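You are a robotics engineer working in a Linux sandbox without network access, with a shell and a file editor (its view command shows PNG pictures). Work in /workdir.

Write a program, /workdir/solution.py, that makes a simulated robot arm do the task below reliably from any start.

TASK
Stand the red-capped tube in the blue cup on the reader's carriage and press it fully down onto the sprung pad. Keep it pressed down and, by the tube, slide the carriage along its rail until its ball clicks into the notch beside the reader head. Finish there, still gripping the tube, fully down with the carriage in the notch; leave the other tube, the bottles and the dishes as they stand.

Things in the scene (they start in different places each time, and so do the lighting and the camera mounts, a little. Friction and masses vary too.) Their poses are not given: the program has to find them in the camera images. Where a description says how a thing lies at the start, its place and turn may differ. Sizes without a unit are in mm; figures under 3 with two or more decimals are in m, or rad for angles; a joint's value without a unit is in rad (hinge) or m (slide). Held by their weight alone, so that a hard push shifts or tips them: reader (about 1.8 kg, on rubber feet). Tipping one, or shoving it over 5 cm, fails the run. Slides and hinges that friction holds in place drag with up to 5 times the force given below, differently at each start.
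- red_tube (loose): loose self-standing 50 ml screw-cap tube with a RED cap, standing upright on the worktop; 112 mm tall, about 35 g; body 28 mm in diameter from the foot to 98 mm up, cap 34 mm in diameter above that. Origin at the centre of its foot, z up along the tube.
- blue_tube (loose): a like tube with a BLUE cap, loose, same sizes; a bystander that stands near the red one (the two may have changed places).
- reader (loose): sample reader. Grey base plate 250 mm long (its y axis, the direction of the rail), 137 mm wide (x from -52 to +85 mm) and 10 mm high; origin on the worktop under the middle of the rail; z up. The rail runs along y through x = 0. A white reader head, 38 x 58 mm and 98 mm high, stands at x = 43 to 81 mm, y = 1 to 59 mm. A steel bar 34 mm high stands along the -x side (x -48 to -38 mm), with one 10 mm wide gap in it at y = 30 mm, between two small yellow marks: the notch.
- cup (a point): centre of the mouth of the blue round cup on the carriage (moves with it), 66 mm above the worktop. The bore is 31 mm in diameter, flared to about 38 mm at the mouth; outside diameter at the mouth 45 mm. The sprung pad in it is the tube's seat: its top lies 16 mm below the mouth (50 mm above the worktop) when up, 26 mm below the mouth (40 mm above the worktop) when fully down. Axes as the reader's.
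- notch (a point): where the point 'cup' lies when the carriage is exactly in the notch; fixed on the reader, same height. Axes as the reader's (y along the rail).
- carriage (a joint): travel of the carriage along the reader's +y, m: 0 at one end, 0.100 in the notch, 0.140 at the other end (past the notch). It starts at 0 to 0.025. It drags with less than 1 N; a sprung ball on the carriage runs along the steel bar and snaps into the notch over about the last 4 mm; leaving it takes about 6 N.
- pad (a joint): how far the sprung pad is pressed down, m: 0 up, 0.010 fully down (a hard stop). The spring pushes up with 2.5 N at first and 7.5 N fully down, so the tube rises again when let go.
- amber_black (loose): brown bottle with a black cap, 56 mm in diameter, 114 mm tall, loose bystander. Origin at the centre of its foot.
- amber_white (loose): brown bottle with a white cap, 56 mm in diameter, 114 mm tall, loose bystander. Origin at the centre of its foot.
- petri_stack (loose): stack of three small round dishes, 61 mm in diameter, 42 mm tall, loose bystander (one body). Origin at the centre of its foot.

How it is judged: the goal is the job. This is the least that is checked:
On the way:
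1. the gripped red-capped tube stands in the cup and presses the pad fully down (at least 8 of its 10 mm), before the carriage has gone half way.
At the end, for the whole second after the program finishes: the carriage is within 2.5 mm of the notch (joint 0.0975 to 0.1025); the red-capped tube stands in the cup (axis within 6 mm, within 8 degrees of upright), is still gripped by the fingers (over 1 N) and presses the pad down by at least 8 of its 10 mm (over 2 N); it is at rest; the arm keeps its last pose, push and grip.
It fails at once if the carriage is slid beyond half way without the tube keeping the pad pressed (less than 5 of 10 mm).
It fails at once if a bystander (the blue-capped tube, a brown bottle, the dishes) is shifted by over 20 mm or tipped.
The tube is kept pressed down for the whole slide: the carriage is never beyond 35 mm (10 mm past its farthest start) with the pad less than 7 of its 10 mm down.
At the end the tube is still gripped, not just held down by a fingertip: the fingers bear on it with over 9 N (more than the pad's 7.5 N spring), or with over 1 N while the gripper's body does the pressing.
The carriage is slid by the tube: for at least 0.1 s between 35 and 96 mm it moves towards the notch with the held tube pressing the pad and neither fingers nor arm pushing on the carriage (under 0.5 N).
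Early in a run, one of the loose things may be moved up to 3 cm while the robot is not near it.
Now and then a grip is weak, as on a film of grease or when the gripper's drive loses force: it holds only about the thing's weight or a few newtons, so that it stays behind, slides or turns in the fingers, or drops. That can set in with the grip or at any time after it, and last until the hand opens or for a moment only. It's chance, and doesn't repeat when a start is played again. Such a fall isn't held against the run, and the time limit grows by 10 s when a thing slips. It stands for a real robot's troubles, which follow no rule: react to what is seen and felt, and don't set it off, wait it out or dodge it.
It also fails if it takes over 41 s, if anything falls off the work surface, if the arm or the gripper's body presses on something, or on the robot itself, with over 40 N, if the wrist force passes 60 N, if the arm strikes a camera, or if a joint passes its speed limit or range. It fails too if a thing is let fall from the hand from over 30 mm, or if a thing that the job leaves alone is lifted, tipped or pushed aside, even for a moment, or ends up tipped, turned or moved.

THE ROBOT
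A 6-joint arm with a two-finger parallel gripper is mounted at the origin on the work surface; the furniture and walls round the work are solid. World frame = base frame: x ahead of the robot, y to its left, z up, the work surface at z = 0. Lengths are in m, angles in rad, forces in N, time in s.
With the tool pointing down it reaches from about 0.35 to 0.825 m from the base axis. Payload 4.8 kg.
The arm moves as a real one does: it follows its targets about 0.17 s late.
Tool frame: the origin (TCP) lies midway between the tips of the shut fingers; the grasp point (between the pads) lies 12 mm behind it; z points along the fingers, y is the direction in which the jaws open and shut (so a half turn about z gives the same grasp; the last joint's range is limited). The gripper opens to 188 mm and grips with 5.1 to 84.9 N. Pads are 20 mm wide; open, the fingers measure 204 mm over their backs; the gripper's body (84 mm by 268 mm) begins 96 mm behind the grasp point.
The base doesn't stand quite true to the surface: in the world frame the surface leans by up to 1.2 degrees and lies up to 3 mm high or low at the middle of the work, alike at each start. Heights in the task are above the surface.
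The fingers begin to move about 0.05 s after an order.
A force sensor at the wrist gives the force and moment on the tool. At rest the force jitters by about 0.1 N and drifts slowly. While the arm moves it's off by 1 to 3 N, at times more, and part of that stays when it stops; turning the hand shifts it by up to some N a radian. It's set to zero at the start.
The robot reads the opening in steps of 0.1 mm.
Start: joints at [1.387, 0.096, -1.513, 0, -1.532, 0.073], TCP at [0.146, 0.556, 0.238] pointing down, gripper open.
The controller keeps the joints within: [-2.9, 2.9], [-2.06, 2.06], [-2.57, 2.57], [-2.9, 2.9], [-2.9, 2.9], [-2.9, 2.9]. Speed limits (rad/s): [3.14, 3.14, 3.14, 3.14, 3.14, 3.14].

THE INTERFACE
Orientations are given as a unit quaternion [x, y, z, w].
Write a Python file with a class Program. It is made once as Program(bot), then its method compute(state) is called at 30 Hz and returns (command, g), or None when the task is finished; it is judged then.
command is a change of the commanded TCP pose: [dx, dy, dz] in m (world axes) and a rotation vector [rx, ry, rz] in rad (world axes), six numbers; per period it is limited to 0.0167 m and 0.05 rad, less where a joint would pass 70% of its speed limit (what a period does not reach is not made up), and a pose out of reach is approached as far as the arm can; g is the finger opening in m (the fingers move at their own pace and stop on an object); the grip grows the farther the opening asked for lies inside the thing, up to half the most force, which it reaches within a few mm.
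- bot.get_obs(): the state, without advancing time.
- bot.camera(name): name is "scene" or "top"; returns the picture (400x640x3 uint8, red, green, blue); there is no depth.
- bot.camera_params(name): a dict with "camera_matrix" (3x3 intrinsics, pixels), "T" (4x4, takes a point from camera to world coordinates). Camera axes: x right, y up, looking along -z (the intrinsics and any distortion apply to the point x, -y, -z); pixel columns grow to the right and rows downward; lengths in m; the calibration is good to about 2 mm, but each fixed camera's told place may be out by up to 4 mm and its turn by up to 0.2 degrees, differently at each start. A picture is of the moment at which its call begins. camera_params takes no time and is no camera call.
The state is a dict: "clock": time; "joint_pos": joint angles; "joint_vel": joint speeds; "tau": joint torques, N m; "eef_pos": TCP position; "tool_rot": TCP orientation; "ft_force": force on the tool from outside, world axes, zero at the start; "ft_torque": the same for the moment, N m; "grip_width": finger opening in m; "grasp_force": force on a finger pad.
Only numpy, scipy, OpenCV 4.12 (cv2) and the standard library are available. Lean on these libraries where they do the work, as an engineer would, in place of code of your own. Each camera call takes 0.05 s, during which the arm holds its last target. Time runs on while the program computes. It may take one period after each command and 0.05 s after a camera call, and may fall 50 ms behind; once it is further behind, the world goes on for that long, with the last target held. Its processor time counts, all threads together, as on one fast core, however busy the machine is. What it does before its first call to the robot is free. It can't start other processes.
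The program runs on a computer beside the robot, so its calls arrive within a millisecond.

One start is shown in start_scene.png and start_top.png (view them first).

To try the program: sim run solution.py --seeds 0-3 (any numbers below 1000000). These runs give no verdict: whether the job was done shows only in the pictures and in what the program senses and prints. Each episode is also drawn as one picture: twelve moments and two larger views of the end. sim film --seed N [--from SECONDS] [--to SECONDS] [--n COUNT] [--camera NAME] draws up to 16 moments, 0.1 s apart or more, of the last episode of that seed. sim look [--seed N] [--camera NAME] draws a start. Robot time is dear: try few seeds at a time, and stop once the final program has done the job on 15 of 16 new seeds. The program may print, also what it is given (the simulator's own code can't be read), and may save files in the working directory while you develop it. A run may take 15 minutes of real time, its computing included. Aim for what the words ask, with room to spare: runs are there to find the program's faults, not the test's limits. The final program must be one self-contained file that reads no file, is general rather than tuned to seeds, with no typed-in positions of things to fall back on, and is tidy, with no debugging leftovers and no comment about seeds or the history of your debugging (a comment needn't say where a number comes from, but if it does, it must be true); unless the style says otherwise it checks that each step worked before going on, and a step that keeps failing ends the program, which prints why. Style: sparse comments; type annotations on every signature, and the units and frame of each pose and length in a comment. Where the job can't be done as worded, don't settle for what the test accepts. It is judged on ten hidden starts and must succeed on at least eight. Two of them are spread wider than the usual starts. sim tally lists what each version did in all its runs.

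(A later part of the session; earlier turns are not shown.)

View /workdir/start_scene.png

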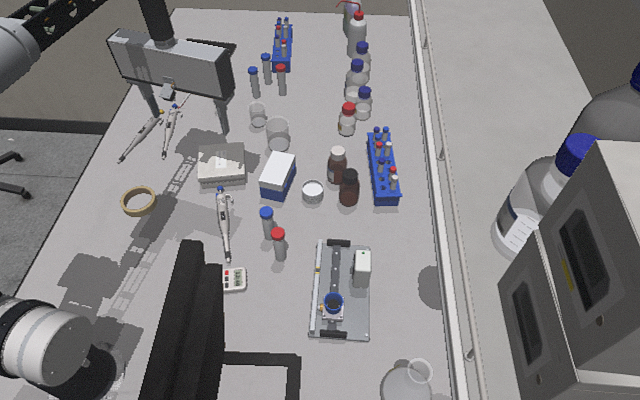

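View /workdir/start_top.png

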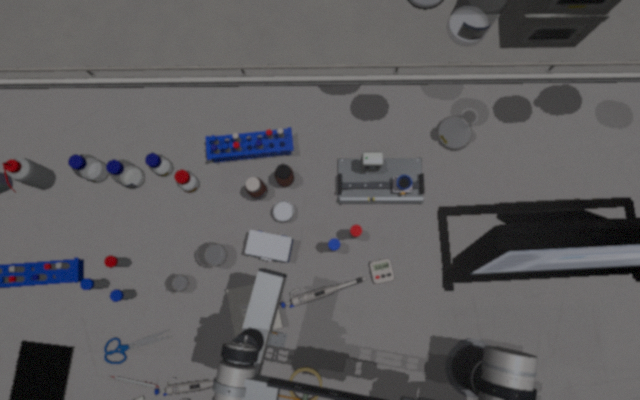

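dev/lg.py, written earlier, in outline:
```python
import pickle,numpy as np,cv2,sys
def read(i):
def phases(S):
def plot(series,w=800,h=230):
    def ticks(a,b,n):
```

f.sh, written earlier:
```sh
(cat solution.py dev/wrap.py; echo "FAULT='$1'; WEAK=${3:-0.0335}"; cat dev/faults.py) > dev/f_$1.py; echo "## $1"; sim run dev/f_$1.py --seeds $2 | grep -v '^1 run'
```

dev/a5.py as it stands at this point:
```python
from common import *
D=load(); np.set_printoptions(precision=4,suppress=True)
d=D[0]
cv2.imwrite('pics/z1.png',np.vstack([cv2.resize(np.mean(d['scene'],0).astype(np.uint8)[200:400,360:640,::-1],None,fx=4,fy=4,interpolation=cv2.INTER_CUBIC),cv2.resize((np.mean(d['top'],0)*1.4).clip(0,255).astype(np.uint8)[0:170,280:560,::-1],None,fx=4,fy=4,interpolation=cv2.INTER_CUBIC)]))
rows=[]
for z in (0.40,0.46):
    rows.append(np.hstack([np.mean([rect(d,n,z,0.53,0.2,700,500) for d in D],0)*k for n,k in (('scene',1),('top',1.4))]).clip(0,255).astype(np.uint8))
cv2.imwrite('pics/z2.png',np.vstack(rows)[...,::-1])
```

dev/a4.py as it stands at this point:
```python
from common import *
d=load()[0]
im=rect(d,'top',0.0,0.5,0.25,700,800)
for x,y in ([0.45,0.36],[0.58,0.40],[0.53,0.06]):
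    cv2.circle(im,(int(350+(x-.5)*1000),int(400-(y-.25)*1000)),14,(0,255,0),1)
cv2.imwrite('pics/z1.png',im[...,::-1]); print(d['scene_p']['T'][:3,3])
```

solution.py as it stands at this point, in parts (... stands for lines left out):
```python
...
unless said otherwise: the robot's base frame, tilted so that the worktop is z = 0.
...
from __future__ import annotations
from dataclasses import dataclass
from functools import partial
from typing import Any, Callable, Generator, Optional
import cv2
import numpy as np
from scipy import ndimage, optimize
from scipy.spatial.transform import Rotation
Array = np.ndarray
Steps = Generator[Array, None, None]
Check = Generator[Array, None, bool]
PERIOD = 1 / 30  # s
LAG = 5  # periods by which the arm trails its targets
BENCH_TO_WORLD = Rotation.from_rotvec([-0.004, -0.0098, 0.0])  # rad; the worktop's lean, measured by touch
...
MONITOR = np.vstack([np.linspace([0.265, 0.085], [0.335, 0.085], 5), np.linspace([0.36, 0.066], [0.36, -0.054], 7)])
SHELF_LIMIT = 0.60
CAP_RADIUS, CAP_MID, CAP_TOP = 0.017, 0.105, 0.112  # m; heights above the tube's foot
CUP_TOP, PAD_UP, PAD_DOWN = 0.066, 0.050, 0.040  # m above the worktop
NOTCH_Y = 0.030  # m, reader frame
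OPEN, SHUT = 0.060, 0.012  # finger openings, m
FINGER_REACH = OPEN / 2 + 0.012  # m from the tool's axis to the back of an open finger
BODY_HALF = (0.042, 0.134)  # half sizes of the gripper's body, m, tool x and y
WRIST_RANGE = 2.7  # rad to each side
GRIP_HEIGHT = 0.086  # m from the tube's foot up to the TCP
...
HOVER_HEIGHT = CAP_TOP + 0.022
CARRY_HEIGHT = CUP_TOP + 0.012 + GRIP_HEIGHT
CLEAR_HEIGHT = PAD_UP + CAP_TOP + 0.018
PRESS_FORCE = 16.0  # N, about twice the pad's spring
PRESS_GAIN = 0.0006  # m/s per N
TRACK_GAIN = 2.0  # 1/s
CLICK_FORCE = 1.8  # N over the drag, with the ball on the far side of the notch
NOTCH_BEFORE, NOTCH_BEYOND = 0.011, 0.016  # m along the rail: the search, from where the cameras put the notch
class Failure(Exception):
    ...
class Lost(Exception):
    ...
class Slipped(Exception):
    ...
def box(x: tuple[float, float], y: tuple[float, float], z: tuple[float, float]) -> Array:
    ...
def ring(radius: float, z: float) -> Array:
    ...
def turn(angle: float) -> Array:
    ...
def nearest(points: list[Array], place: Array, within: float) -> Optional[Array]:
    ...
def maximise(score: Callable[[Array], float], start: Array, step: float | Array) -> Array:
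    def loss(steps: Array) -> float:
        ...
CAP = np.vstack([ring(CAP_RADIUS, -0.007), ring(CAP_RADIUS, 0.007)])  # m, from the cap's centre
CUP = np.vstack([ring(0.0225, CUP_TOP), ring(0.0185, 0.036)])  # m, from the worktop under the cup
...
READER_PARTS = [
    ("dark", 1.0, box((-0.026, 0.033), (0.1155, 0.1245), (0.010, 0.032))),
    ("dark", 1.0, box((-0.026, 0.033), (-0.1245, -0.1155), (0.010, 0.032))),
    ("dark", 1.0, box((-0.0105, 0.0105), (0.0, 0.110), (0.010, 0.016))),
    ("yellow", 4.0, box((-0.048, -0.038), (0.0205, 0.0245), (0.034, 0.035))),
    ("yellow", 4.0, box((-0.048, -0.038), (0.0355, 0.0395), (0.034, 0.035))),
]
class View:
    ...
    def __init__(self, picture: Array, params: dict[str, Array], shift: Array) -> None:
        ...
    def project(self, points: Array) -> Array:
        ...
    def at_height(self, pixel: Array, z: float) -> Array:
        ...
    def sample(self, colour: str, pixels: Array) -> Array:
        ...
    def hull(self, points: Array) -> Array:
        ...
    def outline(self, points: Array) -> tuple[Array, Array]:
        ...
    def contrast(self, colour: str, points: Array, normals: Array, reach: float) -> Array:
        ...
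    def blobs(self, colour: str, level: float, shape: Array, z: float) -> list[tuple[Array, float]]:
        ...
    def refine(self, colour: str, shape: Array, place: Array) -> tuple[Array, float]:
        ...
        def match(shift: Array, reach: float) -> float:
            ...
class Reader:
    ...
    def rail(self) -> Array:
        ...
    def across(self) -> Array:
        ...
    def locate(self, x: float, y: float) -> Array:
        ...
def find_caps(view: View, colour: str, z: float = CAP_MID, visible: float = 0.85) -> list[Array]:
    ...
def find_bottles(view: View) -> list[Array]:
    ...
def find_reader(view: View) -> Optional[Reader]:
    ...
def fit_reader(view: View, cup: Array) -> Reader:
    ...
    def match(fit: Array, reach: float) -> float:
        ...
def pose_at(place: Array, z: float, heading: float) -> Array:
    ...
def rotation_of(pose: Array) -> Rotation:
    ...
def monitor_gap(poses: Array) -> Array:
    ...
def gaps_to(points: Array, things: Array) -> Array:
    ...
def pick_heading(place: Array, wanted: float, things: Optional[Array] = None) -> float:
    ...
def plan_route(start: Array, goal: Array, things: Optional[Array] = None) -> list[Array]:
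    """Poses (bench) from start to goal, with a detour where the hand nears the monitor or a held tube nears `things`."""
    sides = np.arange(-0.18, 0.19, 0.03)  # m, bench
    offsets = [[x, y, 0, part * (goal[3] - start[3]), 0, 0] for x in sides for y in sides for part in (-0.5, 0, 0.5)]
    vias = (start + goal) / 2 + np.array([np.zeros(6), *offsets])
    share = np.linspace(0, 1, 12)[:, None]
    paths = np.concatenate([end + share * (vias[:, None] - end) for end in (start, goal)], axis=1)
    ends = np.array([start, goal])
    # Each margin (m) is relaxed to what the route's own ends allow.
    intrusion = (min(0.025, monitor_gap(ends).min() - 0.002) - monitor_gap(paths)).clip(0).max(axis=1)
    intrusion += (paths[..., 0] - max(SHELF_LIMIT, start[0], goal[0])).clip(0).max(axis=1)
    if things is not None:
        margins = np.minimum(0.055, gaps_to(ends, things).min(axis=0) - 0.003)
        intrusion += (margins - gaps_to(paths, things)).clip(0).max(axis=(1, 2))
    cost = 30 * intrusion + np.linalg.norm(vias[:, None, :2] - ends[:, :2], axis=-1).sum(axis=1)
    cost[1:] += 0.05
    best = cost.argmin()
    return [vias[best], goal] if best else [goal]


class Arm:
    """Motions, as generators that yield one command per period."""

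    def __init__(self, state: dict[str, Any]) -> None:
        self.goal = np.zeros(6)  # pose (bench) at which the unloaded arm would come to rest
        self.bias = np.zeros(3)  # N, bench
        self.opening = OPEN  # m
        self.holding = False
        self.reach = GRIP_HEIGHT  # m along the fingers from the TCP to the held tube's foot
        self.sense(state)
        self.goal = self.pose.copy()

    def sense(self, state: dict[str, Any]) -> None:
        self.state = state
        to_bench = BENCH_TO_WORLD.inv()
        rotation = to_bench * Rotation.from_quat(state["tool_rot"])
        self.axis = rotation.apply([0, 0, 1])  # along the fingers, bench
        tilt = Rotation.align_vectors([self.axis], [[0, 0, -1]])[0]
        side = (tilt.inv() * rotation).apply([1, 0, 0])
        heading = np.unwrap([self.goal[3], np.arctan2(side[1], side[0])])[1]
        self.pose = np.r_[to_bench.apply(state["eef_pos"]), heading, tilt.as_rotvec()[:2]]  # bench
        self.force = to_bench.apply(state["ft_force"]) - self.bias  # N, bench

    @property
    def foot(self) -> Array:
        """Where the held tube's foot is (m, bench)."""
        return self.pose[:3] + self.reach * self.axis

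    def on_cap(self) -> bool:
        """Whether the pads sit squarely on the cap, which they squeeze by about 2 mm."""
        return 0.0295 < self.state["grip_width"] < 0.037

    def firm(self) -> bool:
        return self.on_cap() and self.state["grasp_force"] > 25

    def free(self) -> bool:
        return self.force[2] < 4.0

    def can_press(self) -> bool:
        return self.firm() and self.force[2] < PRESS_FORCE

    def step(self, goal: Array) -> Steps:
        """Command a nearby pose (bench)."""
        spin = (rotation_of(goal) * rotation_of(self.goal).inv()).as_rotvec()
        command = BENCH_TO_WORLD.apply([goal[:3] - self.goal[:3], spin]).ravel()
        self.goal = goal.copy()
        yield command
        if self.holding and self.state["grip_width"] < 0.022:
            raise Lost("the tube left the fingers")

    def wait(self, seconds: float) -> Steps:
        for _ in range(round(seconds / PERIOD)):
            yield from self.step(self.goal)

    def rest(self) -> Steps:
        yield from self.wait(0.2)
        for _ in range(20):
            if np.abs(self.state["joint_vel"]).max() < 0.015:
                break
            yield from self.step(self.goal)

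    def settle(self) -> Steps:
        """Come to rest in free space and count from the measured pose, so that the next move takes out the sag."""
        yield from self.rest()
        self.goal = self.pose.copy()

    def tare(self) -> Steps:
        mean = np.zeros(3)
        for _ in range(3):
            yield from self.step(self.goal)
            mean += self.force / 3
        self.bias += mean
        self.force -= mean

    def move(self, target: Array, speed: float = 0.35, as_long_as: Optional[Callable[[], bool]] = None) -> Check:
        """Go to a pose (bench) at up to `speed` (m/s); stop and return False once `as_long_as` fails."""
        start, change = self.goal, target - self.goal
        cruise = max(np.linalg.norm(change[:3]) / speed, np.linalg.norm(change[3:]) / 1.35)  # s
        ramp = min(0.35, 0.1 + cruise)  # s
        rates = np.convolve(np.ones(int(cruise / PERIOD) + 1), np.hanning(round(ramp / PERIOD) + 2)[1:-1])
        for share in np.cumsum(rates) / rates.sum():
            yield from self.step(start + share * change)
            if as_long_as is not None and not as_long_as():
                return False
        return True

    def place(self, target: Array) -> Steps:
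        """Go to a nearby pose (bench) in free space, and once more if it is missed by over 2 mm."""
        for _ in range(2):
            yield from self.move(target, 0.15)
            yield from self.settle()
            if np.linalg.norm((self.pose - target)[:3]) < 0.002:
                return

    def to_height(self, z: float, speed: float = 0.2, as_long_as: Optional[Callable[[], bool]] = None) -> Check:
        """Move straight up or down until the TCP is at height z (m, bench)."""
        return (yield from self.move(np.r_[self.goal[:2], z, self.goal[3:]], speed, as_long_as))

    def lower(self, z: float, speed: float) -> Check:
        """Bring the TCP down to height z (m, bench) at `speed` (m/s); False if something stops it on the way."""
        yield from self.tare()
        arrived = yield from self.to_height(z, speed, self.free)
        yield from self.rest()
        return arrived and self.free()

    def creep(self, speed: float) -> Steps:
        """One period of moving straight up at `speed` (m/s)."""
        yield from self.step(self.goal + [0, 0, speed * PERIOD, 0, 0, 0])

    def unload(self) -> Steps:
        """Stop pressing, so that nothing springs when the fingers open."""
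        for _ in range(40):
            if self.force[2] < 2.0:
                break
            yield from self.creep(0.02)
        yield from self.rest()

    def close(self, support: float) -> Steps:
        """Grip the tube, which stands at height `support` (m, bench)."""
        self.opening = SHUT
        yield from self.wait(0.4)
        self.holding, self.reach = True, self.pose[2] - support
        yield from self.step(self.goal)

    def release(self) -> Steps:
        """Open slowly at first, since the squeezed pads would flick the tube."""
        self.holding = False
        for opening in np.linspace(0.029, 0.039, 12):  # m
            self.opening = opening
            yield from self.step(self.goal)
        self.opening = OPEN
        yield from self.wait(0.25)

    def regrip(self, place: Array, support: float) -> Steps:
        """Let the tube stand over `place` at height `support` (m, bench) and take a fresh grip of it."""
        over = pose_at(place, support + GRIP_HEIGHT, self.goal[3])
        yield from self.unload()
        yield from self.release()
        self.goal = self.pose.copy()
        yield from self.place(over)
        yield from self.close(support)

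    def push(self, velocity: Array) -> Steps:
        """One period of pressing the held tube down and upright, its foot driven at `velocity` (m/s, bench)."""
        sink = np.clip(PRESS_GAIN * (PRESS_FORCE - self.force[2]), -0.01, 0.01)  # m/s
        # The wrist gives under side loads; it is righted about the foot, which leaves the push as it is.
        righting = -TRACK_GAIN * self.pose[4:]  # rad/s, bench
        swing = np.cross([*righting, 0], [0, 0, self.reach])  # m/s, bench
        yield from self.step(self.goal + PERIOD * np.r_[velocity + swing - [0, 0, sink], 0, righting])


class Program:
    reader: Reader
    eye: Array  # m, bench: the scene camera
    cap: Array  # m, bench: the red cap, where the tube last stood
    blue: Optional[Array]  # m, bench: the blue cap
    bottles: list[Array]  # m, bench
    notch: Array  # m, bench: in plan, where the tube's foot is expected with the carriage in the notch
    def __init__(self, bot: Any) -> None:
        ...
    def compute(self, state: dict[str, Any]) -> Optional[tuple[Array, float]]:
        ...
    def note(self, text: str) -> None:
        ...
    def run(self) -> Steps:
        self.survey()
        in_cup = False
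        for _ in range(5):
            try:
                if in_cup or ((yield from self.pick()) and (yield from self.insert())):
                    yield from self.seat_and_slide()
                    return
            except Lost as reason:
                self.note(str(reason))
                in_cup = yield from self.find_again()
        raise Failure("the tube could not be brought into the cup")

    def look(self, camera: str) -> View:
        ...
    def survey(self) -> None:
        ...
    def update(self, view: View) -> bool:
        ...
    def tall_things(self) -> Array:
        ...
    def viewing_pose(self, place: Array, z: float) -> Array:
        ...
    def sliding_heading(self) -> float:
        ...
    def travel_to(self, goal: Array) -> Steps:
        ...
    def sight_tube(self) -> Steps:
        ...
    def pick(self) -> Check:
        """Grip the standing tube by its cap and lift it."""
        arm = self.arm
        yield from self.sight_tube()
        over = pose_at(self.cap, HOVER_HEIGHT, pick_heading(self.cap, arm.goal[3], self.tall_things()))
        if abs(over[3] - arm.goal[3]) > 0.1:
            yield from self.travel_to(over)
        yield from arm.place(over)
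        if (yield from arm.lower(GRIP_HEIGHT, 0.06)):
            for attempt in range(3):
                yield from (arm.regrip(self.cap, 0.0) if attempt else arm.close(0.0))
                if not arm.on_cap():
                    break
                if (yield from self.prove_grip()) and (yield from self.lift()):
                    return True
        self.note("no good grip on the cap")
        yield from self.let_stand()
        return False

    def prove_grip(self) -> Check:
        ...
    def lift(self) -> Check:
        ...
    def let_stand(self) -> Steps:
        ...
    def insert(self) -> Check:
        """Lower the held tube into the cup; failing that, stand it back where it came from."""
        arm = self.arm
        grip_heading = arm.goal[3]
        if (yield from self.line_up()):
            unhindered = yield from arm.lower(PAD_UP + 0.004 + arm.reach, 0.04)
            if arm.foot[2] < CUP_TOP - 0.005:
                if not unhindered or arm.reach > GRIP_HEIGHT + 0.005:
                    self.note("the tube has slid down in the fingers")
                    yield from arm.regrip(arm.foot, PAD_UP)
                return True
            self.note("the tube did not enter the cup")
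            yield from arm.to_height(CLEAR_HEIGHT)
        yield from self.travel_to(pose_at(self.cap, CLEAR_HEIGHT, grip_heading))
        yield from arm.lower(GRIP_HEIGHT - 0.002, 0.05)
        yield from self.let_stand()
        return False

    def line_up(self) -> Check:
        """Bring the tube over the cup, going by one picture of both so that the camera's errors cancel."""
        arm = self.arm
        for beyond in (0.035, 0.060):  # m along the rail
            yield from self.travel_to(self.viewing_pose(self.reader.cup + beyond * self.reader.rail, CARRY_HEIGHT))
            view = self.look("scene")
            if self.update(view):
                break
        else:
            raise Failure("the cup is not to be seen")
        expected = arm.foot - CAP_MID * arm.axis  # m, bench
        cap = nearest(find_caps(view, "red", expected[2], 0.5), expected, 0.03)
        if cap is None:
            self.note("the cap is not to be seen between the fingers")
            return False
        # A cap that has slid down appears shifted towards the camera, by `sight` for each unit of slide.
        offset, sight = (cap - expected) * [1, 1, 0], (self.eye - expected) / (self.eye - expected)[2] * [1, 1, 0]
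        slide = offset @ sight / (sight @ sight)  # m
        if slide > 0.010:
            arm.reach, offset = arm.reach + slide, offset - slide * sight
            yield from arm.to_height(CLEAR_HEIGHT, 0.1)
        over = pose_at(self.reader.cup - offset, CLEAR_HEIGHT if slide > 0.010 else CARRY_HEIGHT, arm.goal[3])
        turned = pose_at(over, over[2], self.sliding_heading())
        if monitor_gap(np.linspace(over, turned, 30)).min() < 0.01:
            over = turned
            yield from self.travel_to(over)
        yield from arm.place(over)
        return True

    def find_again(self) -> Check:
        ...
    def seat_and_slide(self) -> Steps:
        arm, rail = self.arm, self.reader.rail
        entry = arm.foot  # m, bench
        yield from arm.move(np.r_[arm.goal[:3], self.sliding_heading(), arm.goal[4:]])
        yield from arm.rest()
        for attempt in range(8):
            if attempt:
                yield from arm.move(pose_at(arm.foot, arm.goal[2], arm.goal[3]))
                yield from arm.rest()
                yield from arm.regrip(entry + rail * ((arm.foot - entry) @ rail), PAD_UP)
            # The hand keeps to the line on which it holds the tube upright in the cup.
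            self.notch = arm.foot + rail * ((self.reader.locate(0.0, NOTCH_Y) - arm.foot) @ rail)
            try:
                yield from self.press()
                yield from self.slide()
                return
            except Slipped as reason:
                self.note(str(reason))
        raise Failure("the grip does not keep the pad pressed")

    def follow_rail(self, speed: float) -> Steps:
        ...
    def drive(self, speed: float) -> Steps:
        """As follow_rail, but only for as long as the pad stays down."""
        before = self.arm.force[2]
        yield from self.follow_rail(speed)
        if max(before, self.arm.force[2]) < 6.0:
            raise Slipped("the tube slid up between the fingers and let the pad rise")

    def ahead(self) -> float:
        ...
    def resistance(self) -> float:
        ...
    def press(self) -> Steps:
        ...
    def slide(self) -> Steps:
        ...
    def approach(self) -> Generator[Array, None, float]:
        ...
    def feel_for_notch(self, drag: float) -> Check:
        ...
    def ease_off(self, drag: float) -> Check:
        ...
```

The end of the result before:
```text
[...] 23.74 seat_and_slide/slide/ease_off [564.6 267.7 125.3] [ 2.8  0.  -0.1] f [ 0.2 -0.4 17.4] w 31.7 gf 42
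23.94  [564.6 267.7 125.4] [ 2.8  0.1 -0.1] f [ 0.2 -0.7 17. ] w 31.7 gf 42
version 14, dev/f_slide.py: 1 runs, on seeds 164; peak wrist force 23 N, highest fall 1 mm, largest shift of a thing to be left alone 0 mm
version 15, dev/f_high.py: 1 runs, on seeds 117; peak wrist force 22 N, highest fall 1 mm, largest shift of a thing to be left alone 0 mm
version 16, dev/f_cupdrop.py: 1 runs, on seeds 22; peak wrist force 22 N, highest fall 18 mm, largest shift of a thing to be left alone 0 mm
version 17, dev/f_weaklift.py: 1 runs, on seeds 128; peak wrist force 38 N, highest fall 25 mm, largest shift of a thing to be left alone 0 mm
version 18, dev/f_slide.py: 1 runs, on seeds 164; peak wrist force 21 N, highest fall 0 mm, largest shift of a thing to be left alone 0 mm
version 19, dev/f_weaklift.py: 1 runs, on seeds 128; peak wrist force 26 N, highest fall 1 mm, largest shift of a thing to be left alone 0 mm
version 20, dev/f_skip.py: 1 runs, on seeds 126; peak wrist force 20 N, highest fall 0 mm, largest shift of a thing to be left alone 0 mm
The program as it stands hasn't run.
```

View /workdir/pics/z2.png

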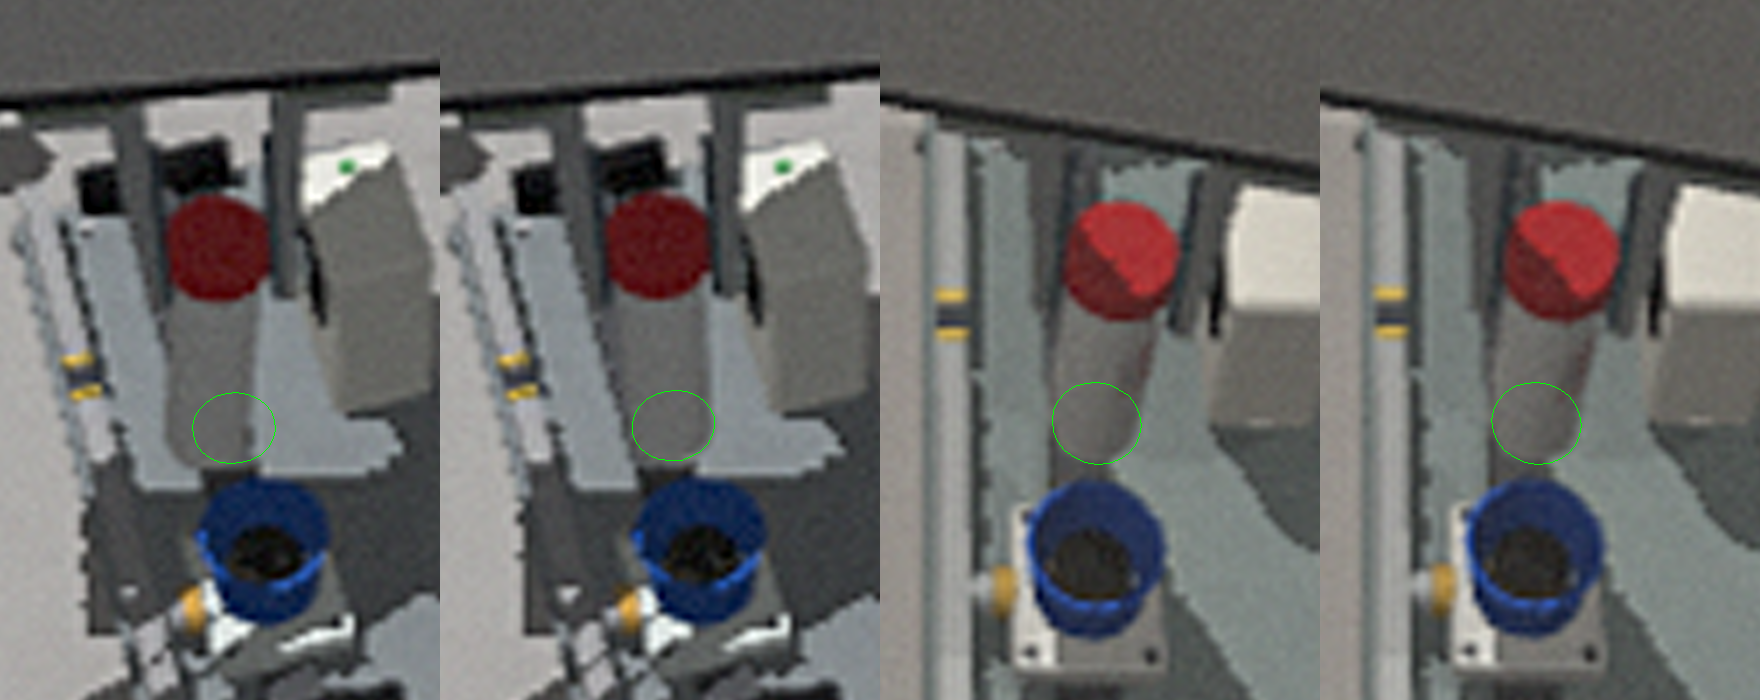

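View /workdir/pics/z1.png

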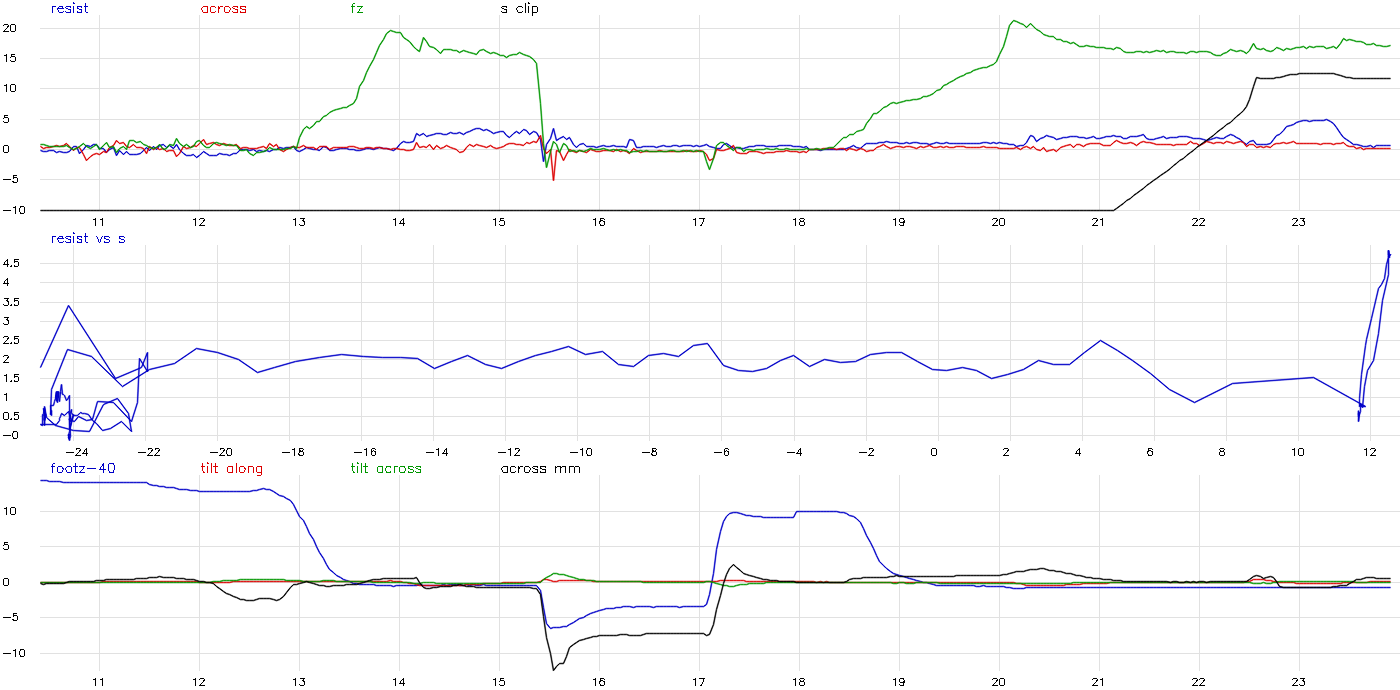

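```bash
cd /workdir; cat > dev/a11.py <<'E'
import sys,glob,os; sys.path.insert(0,'/workdir')
from lg import *
from solution import *
rows=[]
for f in glob.glob('logs/?????.pkl'):
    i=os.path.basename(f)[:5]
    if i in('00bce','7d4ca','f80a9'): continue
    S,P=read(i)
    for n,im,par,s in P[2:]:
        a=Arm(s)
        if n=='scene' and .155<a.pose[2]<.17 and s['grasp_force']>30:
            v=View(im,par,S[-1]['shifts']['scene']); hs=[x for x in S if x['t']<s['clock'] and x['tag'].endswith('close/wait') or 'close' in x['tag'] and x['t']<s['clock']]
            e=a.foot-CAP_MID*a.axis+[0,0,hs[-1]['pose'][2]*0]; c=nearest(find_caps(v,'red',e[2],.5),e,.03); y=turn(a.pose[3])[:,1]
            k=7; big=cv2.resize(im,None,fx=k,fy=k,interpolation=cv2.INTER_CUBIC)
            for base,col in ((c,(0,255,0)),(c-y*((c-e)@y),(255,255,0))):
                for p in np.round((v.project(np.array([-y*.014,y*.014])+base+CAP_MID*a.axis)+.5)*k-.5).astype(int): cv2.line(big,(int(p[0]),int(p[1])-25),(int(p[0]),int(p[1])+(10 if col[0] else -5)),col,1)
            u=(v.project(c+CAP_MID*a.axis)*k).astype(int); t=cv2.resize(big[u[1]-130:u[1]+70,u[0]-100:u[0]+100,::-1],None,fx=2,fy=2); cv2.putText(t,'%s %.1f'%(i,(c-e)@y*1e3),(5,20),0,.7,(255,255,255))
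            rows.append((abs((c-e)@y),t)); break
rows.sort(key=lambda r:-r[0]); print([round(r[0]*1e3,1) for r in rows]); T=[r[1] for r in rows[:8]]
cv2.imwrite('pics/z2.png',np.vstack([np.hstack(T[:4]),np.hstack(T[4:])]))
E
python3 dev/a11.py
```

View /workdir/pics/z2.png

```text
[np.float64(4.1), np.float64(3.6), np.float64(2.4), np.float64(2.3), np.float64(2.3), np.float64(2.2), np.float64(1.8), np.float64(1.8), np.float64(1.7), np.float64(1.6), np.float64(1.3), np.float64(1.3), np.float64(1.3), np.float64(1.3), np.float64(1.2), np.float64(1.1), np.float64(1.1), np.float64(1.1), np.float64(1.1), np.float64(0.8), np.float64(0.7), np.float64(0.7), np.float64(0.5), np.float64(0.4), np.float64(0.4), np.float64(0.4), np.float64(0.3), np.float64(0.3), np.float64(0.2), np.float64(0.2), np.float64(0.2), np.float64(0.1)]
```

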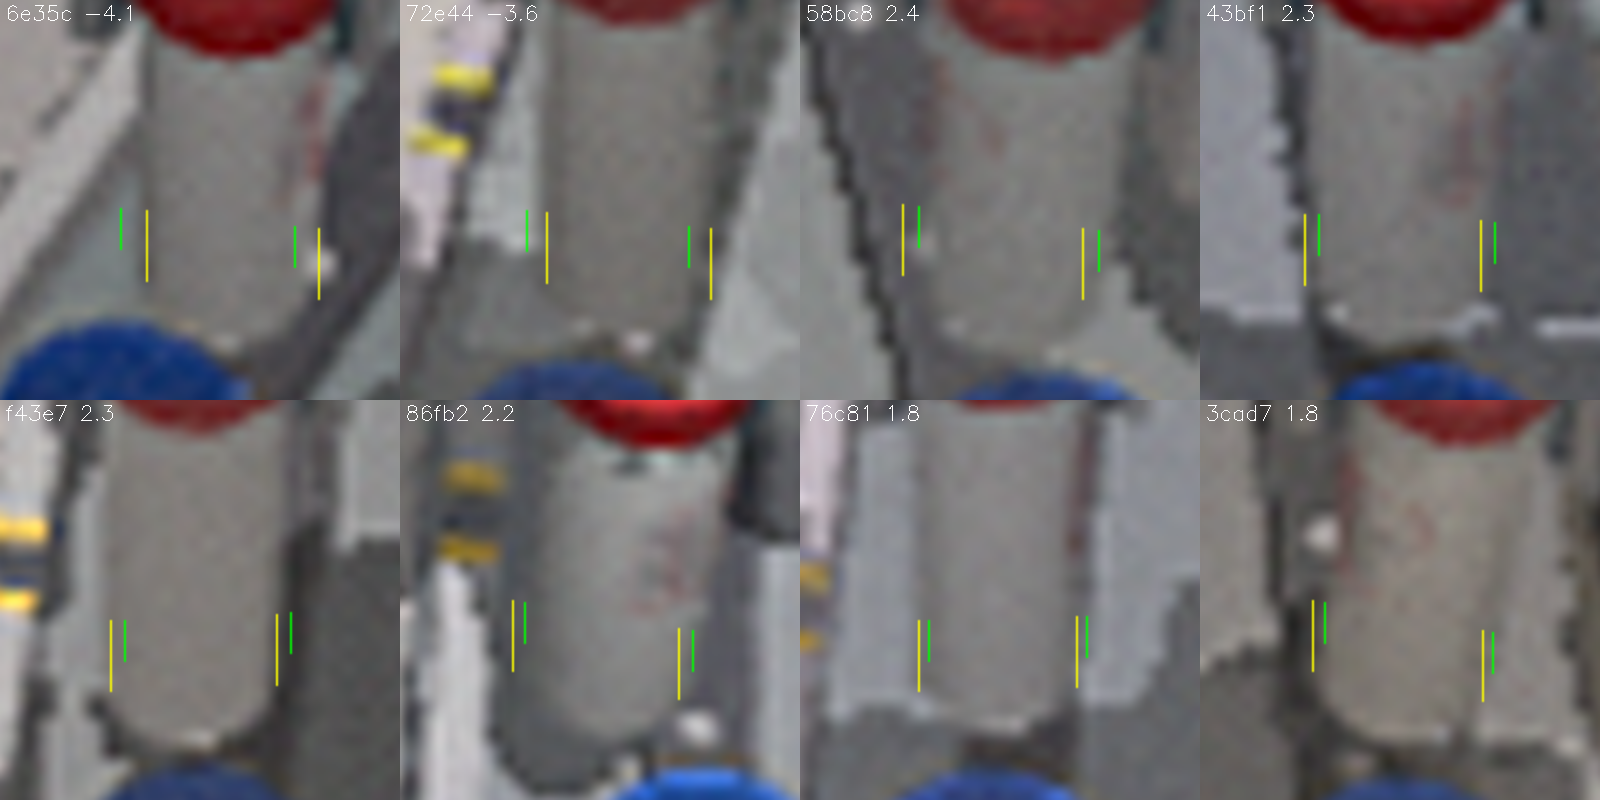

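```bash
cd /workdir; python3 - <<'E'
s=open('solution.py').read()
def rep(a,b):
    global s
    assert s.count(a)==1,(s.count(a),a)
    s=s.replace(a,b)
a=s.index("    def regrip("); b=s.index("    def push(")
s=s[:a]+'''    def regrip(self, cup: Array) -> Steps:
        """Let the tube stand on the raised pad of the cup at `cup` (m, bench) and take a fresh grip of it."""
        yield from self.move(pose_at(cup, self.goal[2], self.goal[3]), 0.1)
        yield from self.unload()
        yield from self.release()
        self.goal = self.pose.copy()
        yield from self.place(pose_at(cup, PAD_UP + GRIP_HEIGHT, self.goal[3]))
        yield from self.close(PAD_UP)

'''+s[b:]
a=s.index("        if (yield from arm.lower(GRIP_HEIGHT, 0.06)):"); b=s.index("    def lift(")
s=s[:a]+'''        if not (yield from arm.lower(GRIP_HEIGHT, 0.06)):
            self.note("a finger met something on the way down")
        elif (yield from self.grip()) and (yield from self.lift()):
            return True
        yield from self.let_stand()
        return False

    def grip(self) -> Check:
        """Close on the cap, and check against the worktop that the grip bears a push like the pad's."""
        arm = self.arm
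        yield from arm.close(0.0)
        while arm.firm() and arm.force[2] < 6 and arm.goal[2] > arm.reach - 0.008:
            yield from arm.creep(-0.012)
        yield from arm.wait(0.2)
        if arm.firm() and arm.force[2] > 6 and arm.foot[2] > -0.003:
            return True
        self.note("the grip on the cap is weak")
        return False

'''+s[b:]
rep('''    def on_cap(self) -> bool:
        """Whether the pads sit squarely on the cap, which they squeeze by about 2 mm."""
        return 0.0295 < self.state["grip_width"] < 0.037

    def firm(self) -> bool:
        return self.on_cap() and self.state["grasp_force"] > 25
''','''    def firm(self) -> bool:
        """Whether the pads sit squarely and at full force on the cap, which they squeeze by about 2 mm."""
        return 0.0295 < self.state["grip_width"] < 0.037 and self.state["grasp_force"] > 25
''')
rep("arm.regrip(arm.foot, PAD_UP)","arm.regrip(arm.foot)")
rep('''        entry = arm.foot  # m, bench
''','''        entry = self.seated = arm.foot  # m, bench
''')
rep('''                yield from arm.move(pose_at(arm.foot, arm.goal[2], arm.goal[3]))
                yield from arm.rest()
                yield from arm.regrip(entry + rail * ((arm.foot - entry) @ rail), PAD_UP)
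''','''                yield from arm.regrip(entry + rail * ((self.seated - entry) @ rail))
''')
rep('''        if max(before, self.arm.force[2]) < 6.0:
''','''        if self.arm.force[2] > 10.0:
            self.seated = self.arm.foot
        elif max(before, self.arm.force[2]) < 6.0:
''')
rep('''    notch: Array  # m, bench: in plan''','''    seated: Array  # m, bench: the tube's foot when it last sat properly in the cup
    notch: Array  # m, bench: in plan''')
rep('''        over = pose_at(self.reader.cup - offset,''','''        # Closing the jaws centres the cap between them, but the foot mostly stays where it stood.
        jaws = turn(arm.pose[3])[:, 1]
        offset -= 0.7 * (offset @ jaws) * jaws
        over = pose_at(self.reader.cup - offset,''')
rep("        for _ in range(5):\n            try:","        for _ in range(7):\n            try:")
open('solution.py','w').write(s)
E
bash dev/f.sh slide 164 0.0333; bash dev/f.sh weaklift 128 0.0329
```

```text
## slide
seed 164: ran (24.47 s, 0.39 s of it while the program computed)
  peaks (forces smoothed over 0.04 s; joint_speed as a share of its limit): {'wrist_N': 20.45, 'joint_speed': 0.44}
  printed:
    log 08a14
    fault at 15.5417
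    15.7 s: the tube slid up between the fingers and let the pad rise
    23.2 s: done, the carriage is in the notch with the pad pressed
    end: s -0.9 across 1.9 footz 39.1 f [ 0.3 -0.5 17.2] w 31.5 yaw 2 [0.568 0.16 ] shift [ 1.4 -1.9  0. ]
seed 164 drawn, picture: /workdir/pics/film_54_164.png
## weaklift
seed 128: ran (26.59 s, 0.12 s of it while the program computed)
  peaks (forces smoothed over 0.04 s; joint_speed as a share of its limit): {'wrist_N': 20.01, 'joint_speed': 0.44}
  printed:
    log 3f890
    fault at 6.7
    6.8 s: the grip weakened in the lift
    25.3 s: done, the carriage is in the notch with the pad pressed
    end: s 2.1 across -1.5 footz 40.1 f [ 0.6  0.1 15.9] w 31.6 yaw 19 [0.426 0.261] shift [ 0.7 -0.8  0. ]
seed 128 drawn, picture: /workdir/pics/film_55_128.png
```

```bash
cd /workdir; sim run solution.py --seeds 300-307
```

```text
seed 300: ran (19.6 s, 0.28 s of it while the program computed)
  peaks (forces smoothed over 0.04 s; joint_speed as a share of its limit): {'wrist_N': 20.68, 'joint_speed': 0.42}
  printed:
    18.3 s: done, the carriage is in the notch with the pad pressed
seed 301: ran (19.19 s, 0.31 s of it while the program computed)
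  peaks (forces smoothed over 0.04 s; joint_speed as a share of its limit): {'wrist_N': 18.83, 'joint_speed': 0.43}
  printed:
    17.9 s: done, the carriage is in the notch with the pad pressed
seed 302: ran (19.49 s, 0.16 s of it while the program computed)
  peaks (forces smoothed over 0.04 s; joint_speed as a share of its limit): {'wrist_N': 17.48, 'joint_speed': 0.43}
  printed:
    18.2 s: done, the carriage is in the notch with the pad pressed
seed 303: ran (19.72 s, 0.29 s of it while the program computed)
  peaks (forces smoothed over 0.04 s; joint_speed as a share of its limit): {'wrist_N': 20.06, 'joint_speed': 0.43}
  printed:
    18.4 s: done, the carriage is in the notch with the pad pressed
seed 304: ran (18.72 s, 0.22 s of it while the program computed)
  peaks (forces smoothed over 0.04 s; joint_speed as a share of its limit): {'wrist_N': 21.58, 'joint_speed': 0.42}
  printed:
    17.4 s: done, the carriage is in the notch with the pad pressed
seed 305: ran (19.06 s, 0.23 s of it while the program computed)
  peaks (forces smoothed over 0.04 s; joint_speed as a share of its limit): {'wrist_N': 19.51, 'joint_speed': 0.42}
  printed:
    17.8 s: done, the carriage is in the notch with the pad pressed
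seed 306: ran (18.54 s, 0.21 s of it while the program computed)
  peaks (forces smoothed over 0.04 s; joint_speed as a share of its limit): {'wrist_N': 21.0, 'joint_speed': 0.43}
  printed:
    17.2 s: done, the carriage is in the notch with the pad pressed
seed 307: ran (18.61 s, 0.14 s of it while the program computed)
  peaks (forces smoothed over 0.04 s; joint_speed as a share of its limit): {'wrist_N': 21.09, 'joint_speed': 0.43}
  printed:
    17.3 s: done, the carriage is in the notch with the pad pressed
seed 300 drawn, picture: /workdir/pics/film_63_300.png
seed 301 drawn, picture: /workdir/pics/film_63_301.png
seed 302 drawn, picture: /workdir/pics/film_63_302.png
seed 303 drawn, picture: /workdir/pics/film_63_303.png
seed 304 drawn, picture: /workdir/pics/film_63_304.png
seed 305 drawn, picture: /workdir/pics/film_63_305.png
seed 306 drawn, picture: /workdir/pics/film_63_306.png
seed 307 drawn, picture: /workdir/pics/film_63_307.png
8 run
```

```bash
cd /workdir; sim run solution.py --seeds 308-315 | grep -v drawn; sim tally | tail -3; python3 - <<'E'
import cv2,numpy as np,glob
T=[]
for s in range(300,316):
    im=cv2.imread(glob.glob(f'pics/film_*_{s}.png')[0]); a=im[675+120:675+270,300:450]; b=im[675+190:675+380,600+250:600+440]
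    t=np.vstack([cv2.resize(a,(240,240),interpolation=cv2.INTER_CUBIC),cv2.resize(b,(240,240),interpolation=cv2.INTER_CUBIC)]); cv2.putText(t,str(s),(3,14),0,.5,(0,255,255)); T.append(t)
cv2.imwrite('pics/z1.png',np.vstack([np.hstack(T[:8]),np.hstack(T[8:])]))
E
```

View /workdir/pics/z1.png

```text
seed 308: ran (18.84 s, 0.24 s of it while the program computed)
  peaks (forces smoothed over 0.04 s; joint_speed as a share of its limit): {'wrist_N': 20.69, 'joint_speed': 0.44}
  printed:
    17.5 s: done, the carriage is in the notch with the pad pressed
seed 309: ran (19.92 s, 0.23 s of it while the program computed)
  peaks (forces smoothed over 0.04 s; joint_speed as a share of its limit): {'wrist_N': 17.85, 'joint_speed': 0.42}
  printed:
    18.6 s: done, the carriage is in the notch with the pad pressed
seed 310: ran (19.12 s, 0.28 s of it while the program computed)
  peaks (forces smoothed over 0.04 s; joint_speed as a share of its limit): {'wrist_N': 20.13, 'joint_speed': 0.44}
  printed:
    17.8 s: done, the carriage is in the notch with the pad pressed
seed 311: ran (19.24 s, 0.31 s of it while the program computed)
  peaks (forces smoothed over 0.04 s; joint_speed as a share of its limit): {'wrist_N': 19.93, 'joint_speed': 0.42}
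  printed:
    17.9 s: done, the carriage is in the notch with the pad pressed
seed 312: ran (18.24 s, 0.29 s of it while the program computed)
  peaks (forces smoothed over 0.04 s; joint_speed as a share of its limit): {'wrist_N': 21.42, 'joint_speed': 0.43}
  printed:
    16.9 s: done, the carriage is in the notch with the pad pressed
seed 313: ran (18.86 s, 0.23 s of it while the program computed)
  peaks (forces smoothed over 0.04 s; joint_speed as a share of its limit): {'wrist_N': 19.02, 'joint_speed': 0.42}
  printed:
    17.6 s: done, the carriage is in the notch with the pad pressed
seed 314: ran (18.92 s, 0.35 s of it while the program computed)
  peaks (forces smoothed over 0.04 s; joint_speed as a share of its limit): {'wrist_N': 18.45, 'joint_speed': 0.43}
  printed:
    17.6 s: done, the carriage is in the notch with the pad pressed
seed 315: ran (20.12 s, 0.28 s of it while the program computed)
  peaks (forces smoothed over 0.04 s; joint_speed as a share of its limit): {'wrist_N': 19.68, 'joint_speed': 0.43}
  printed:
    18.8 s: done, the carriage is in the notch with the pad pressed
8 run
version 21, dev/f_slide.py: 1 runs, on seeds 164; peak wrist force 20 N, highest fall 1 mm, largest shift of a thing to be left alone 0 mm
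version 22, dev/f_weaklift.py: 1 runs, on seeds 128; peak wrist force 20 N, highest fall 0 mm, largest shift of a thing to be left alone 0 mm
version 23, solution.py as it stands: 16 runs, on seeds 300-315; peak wrist force 22 N, highest fall 0 mm, largest shift of a thing to be left alone 0 mm
```

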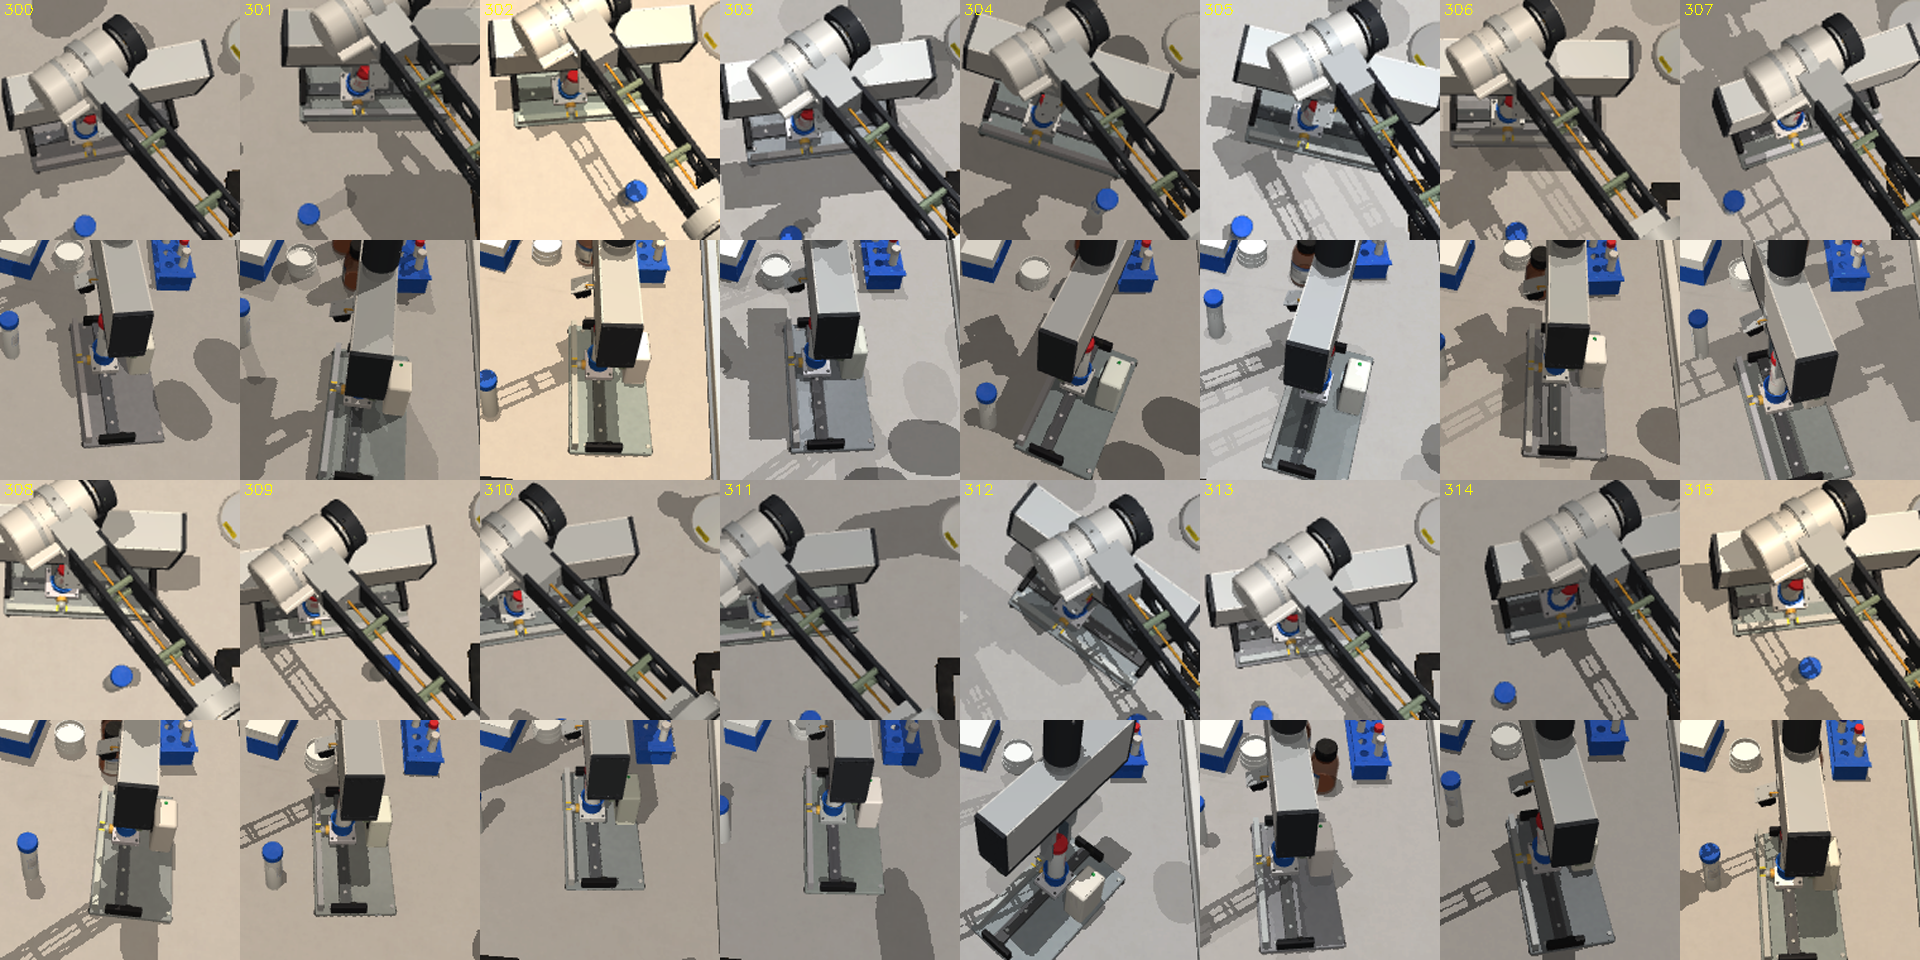

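```bash
cd /workdir; python3 - <<'E'
import ast,re
src=open('solution.py').read(); t=ast.parse(src)
for n in ast.walk(t):
    if isinstance(n,ast.Lambda): print('lambda',n.lineno)
    if isinstance(n,ast.FunctionDef):
        if n.returns is None or any(a.annotation is None and a.arg!='self' for a in n.args.args): print('unannotated',n.name)
        if len(re.findall(r'\b'+n.name+r'\b',src))<2: print('only once:',n.name)
for c in set(re.findall(r'\b[A-Z][A-Z_]{2,}\b',src)):
    if len(re.findall(r'\b'+c+r'\b',src))<2: print('unused',c)
print(re.findall(r'seed|open\(|pickle|debug',src), len(src.splitlines()))
E
sim tally | tail -1
```

```text
only once: compute
[] 800
version 23, solution.py as it stands: 16 runs, on seeds 300-315; peak wrist force 22 N, highest fall 0 mm, largest shift of a thing to be left alone 0 mm
```

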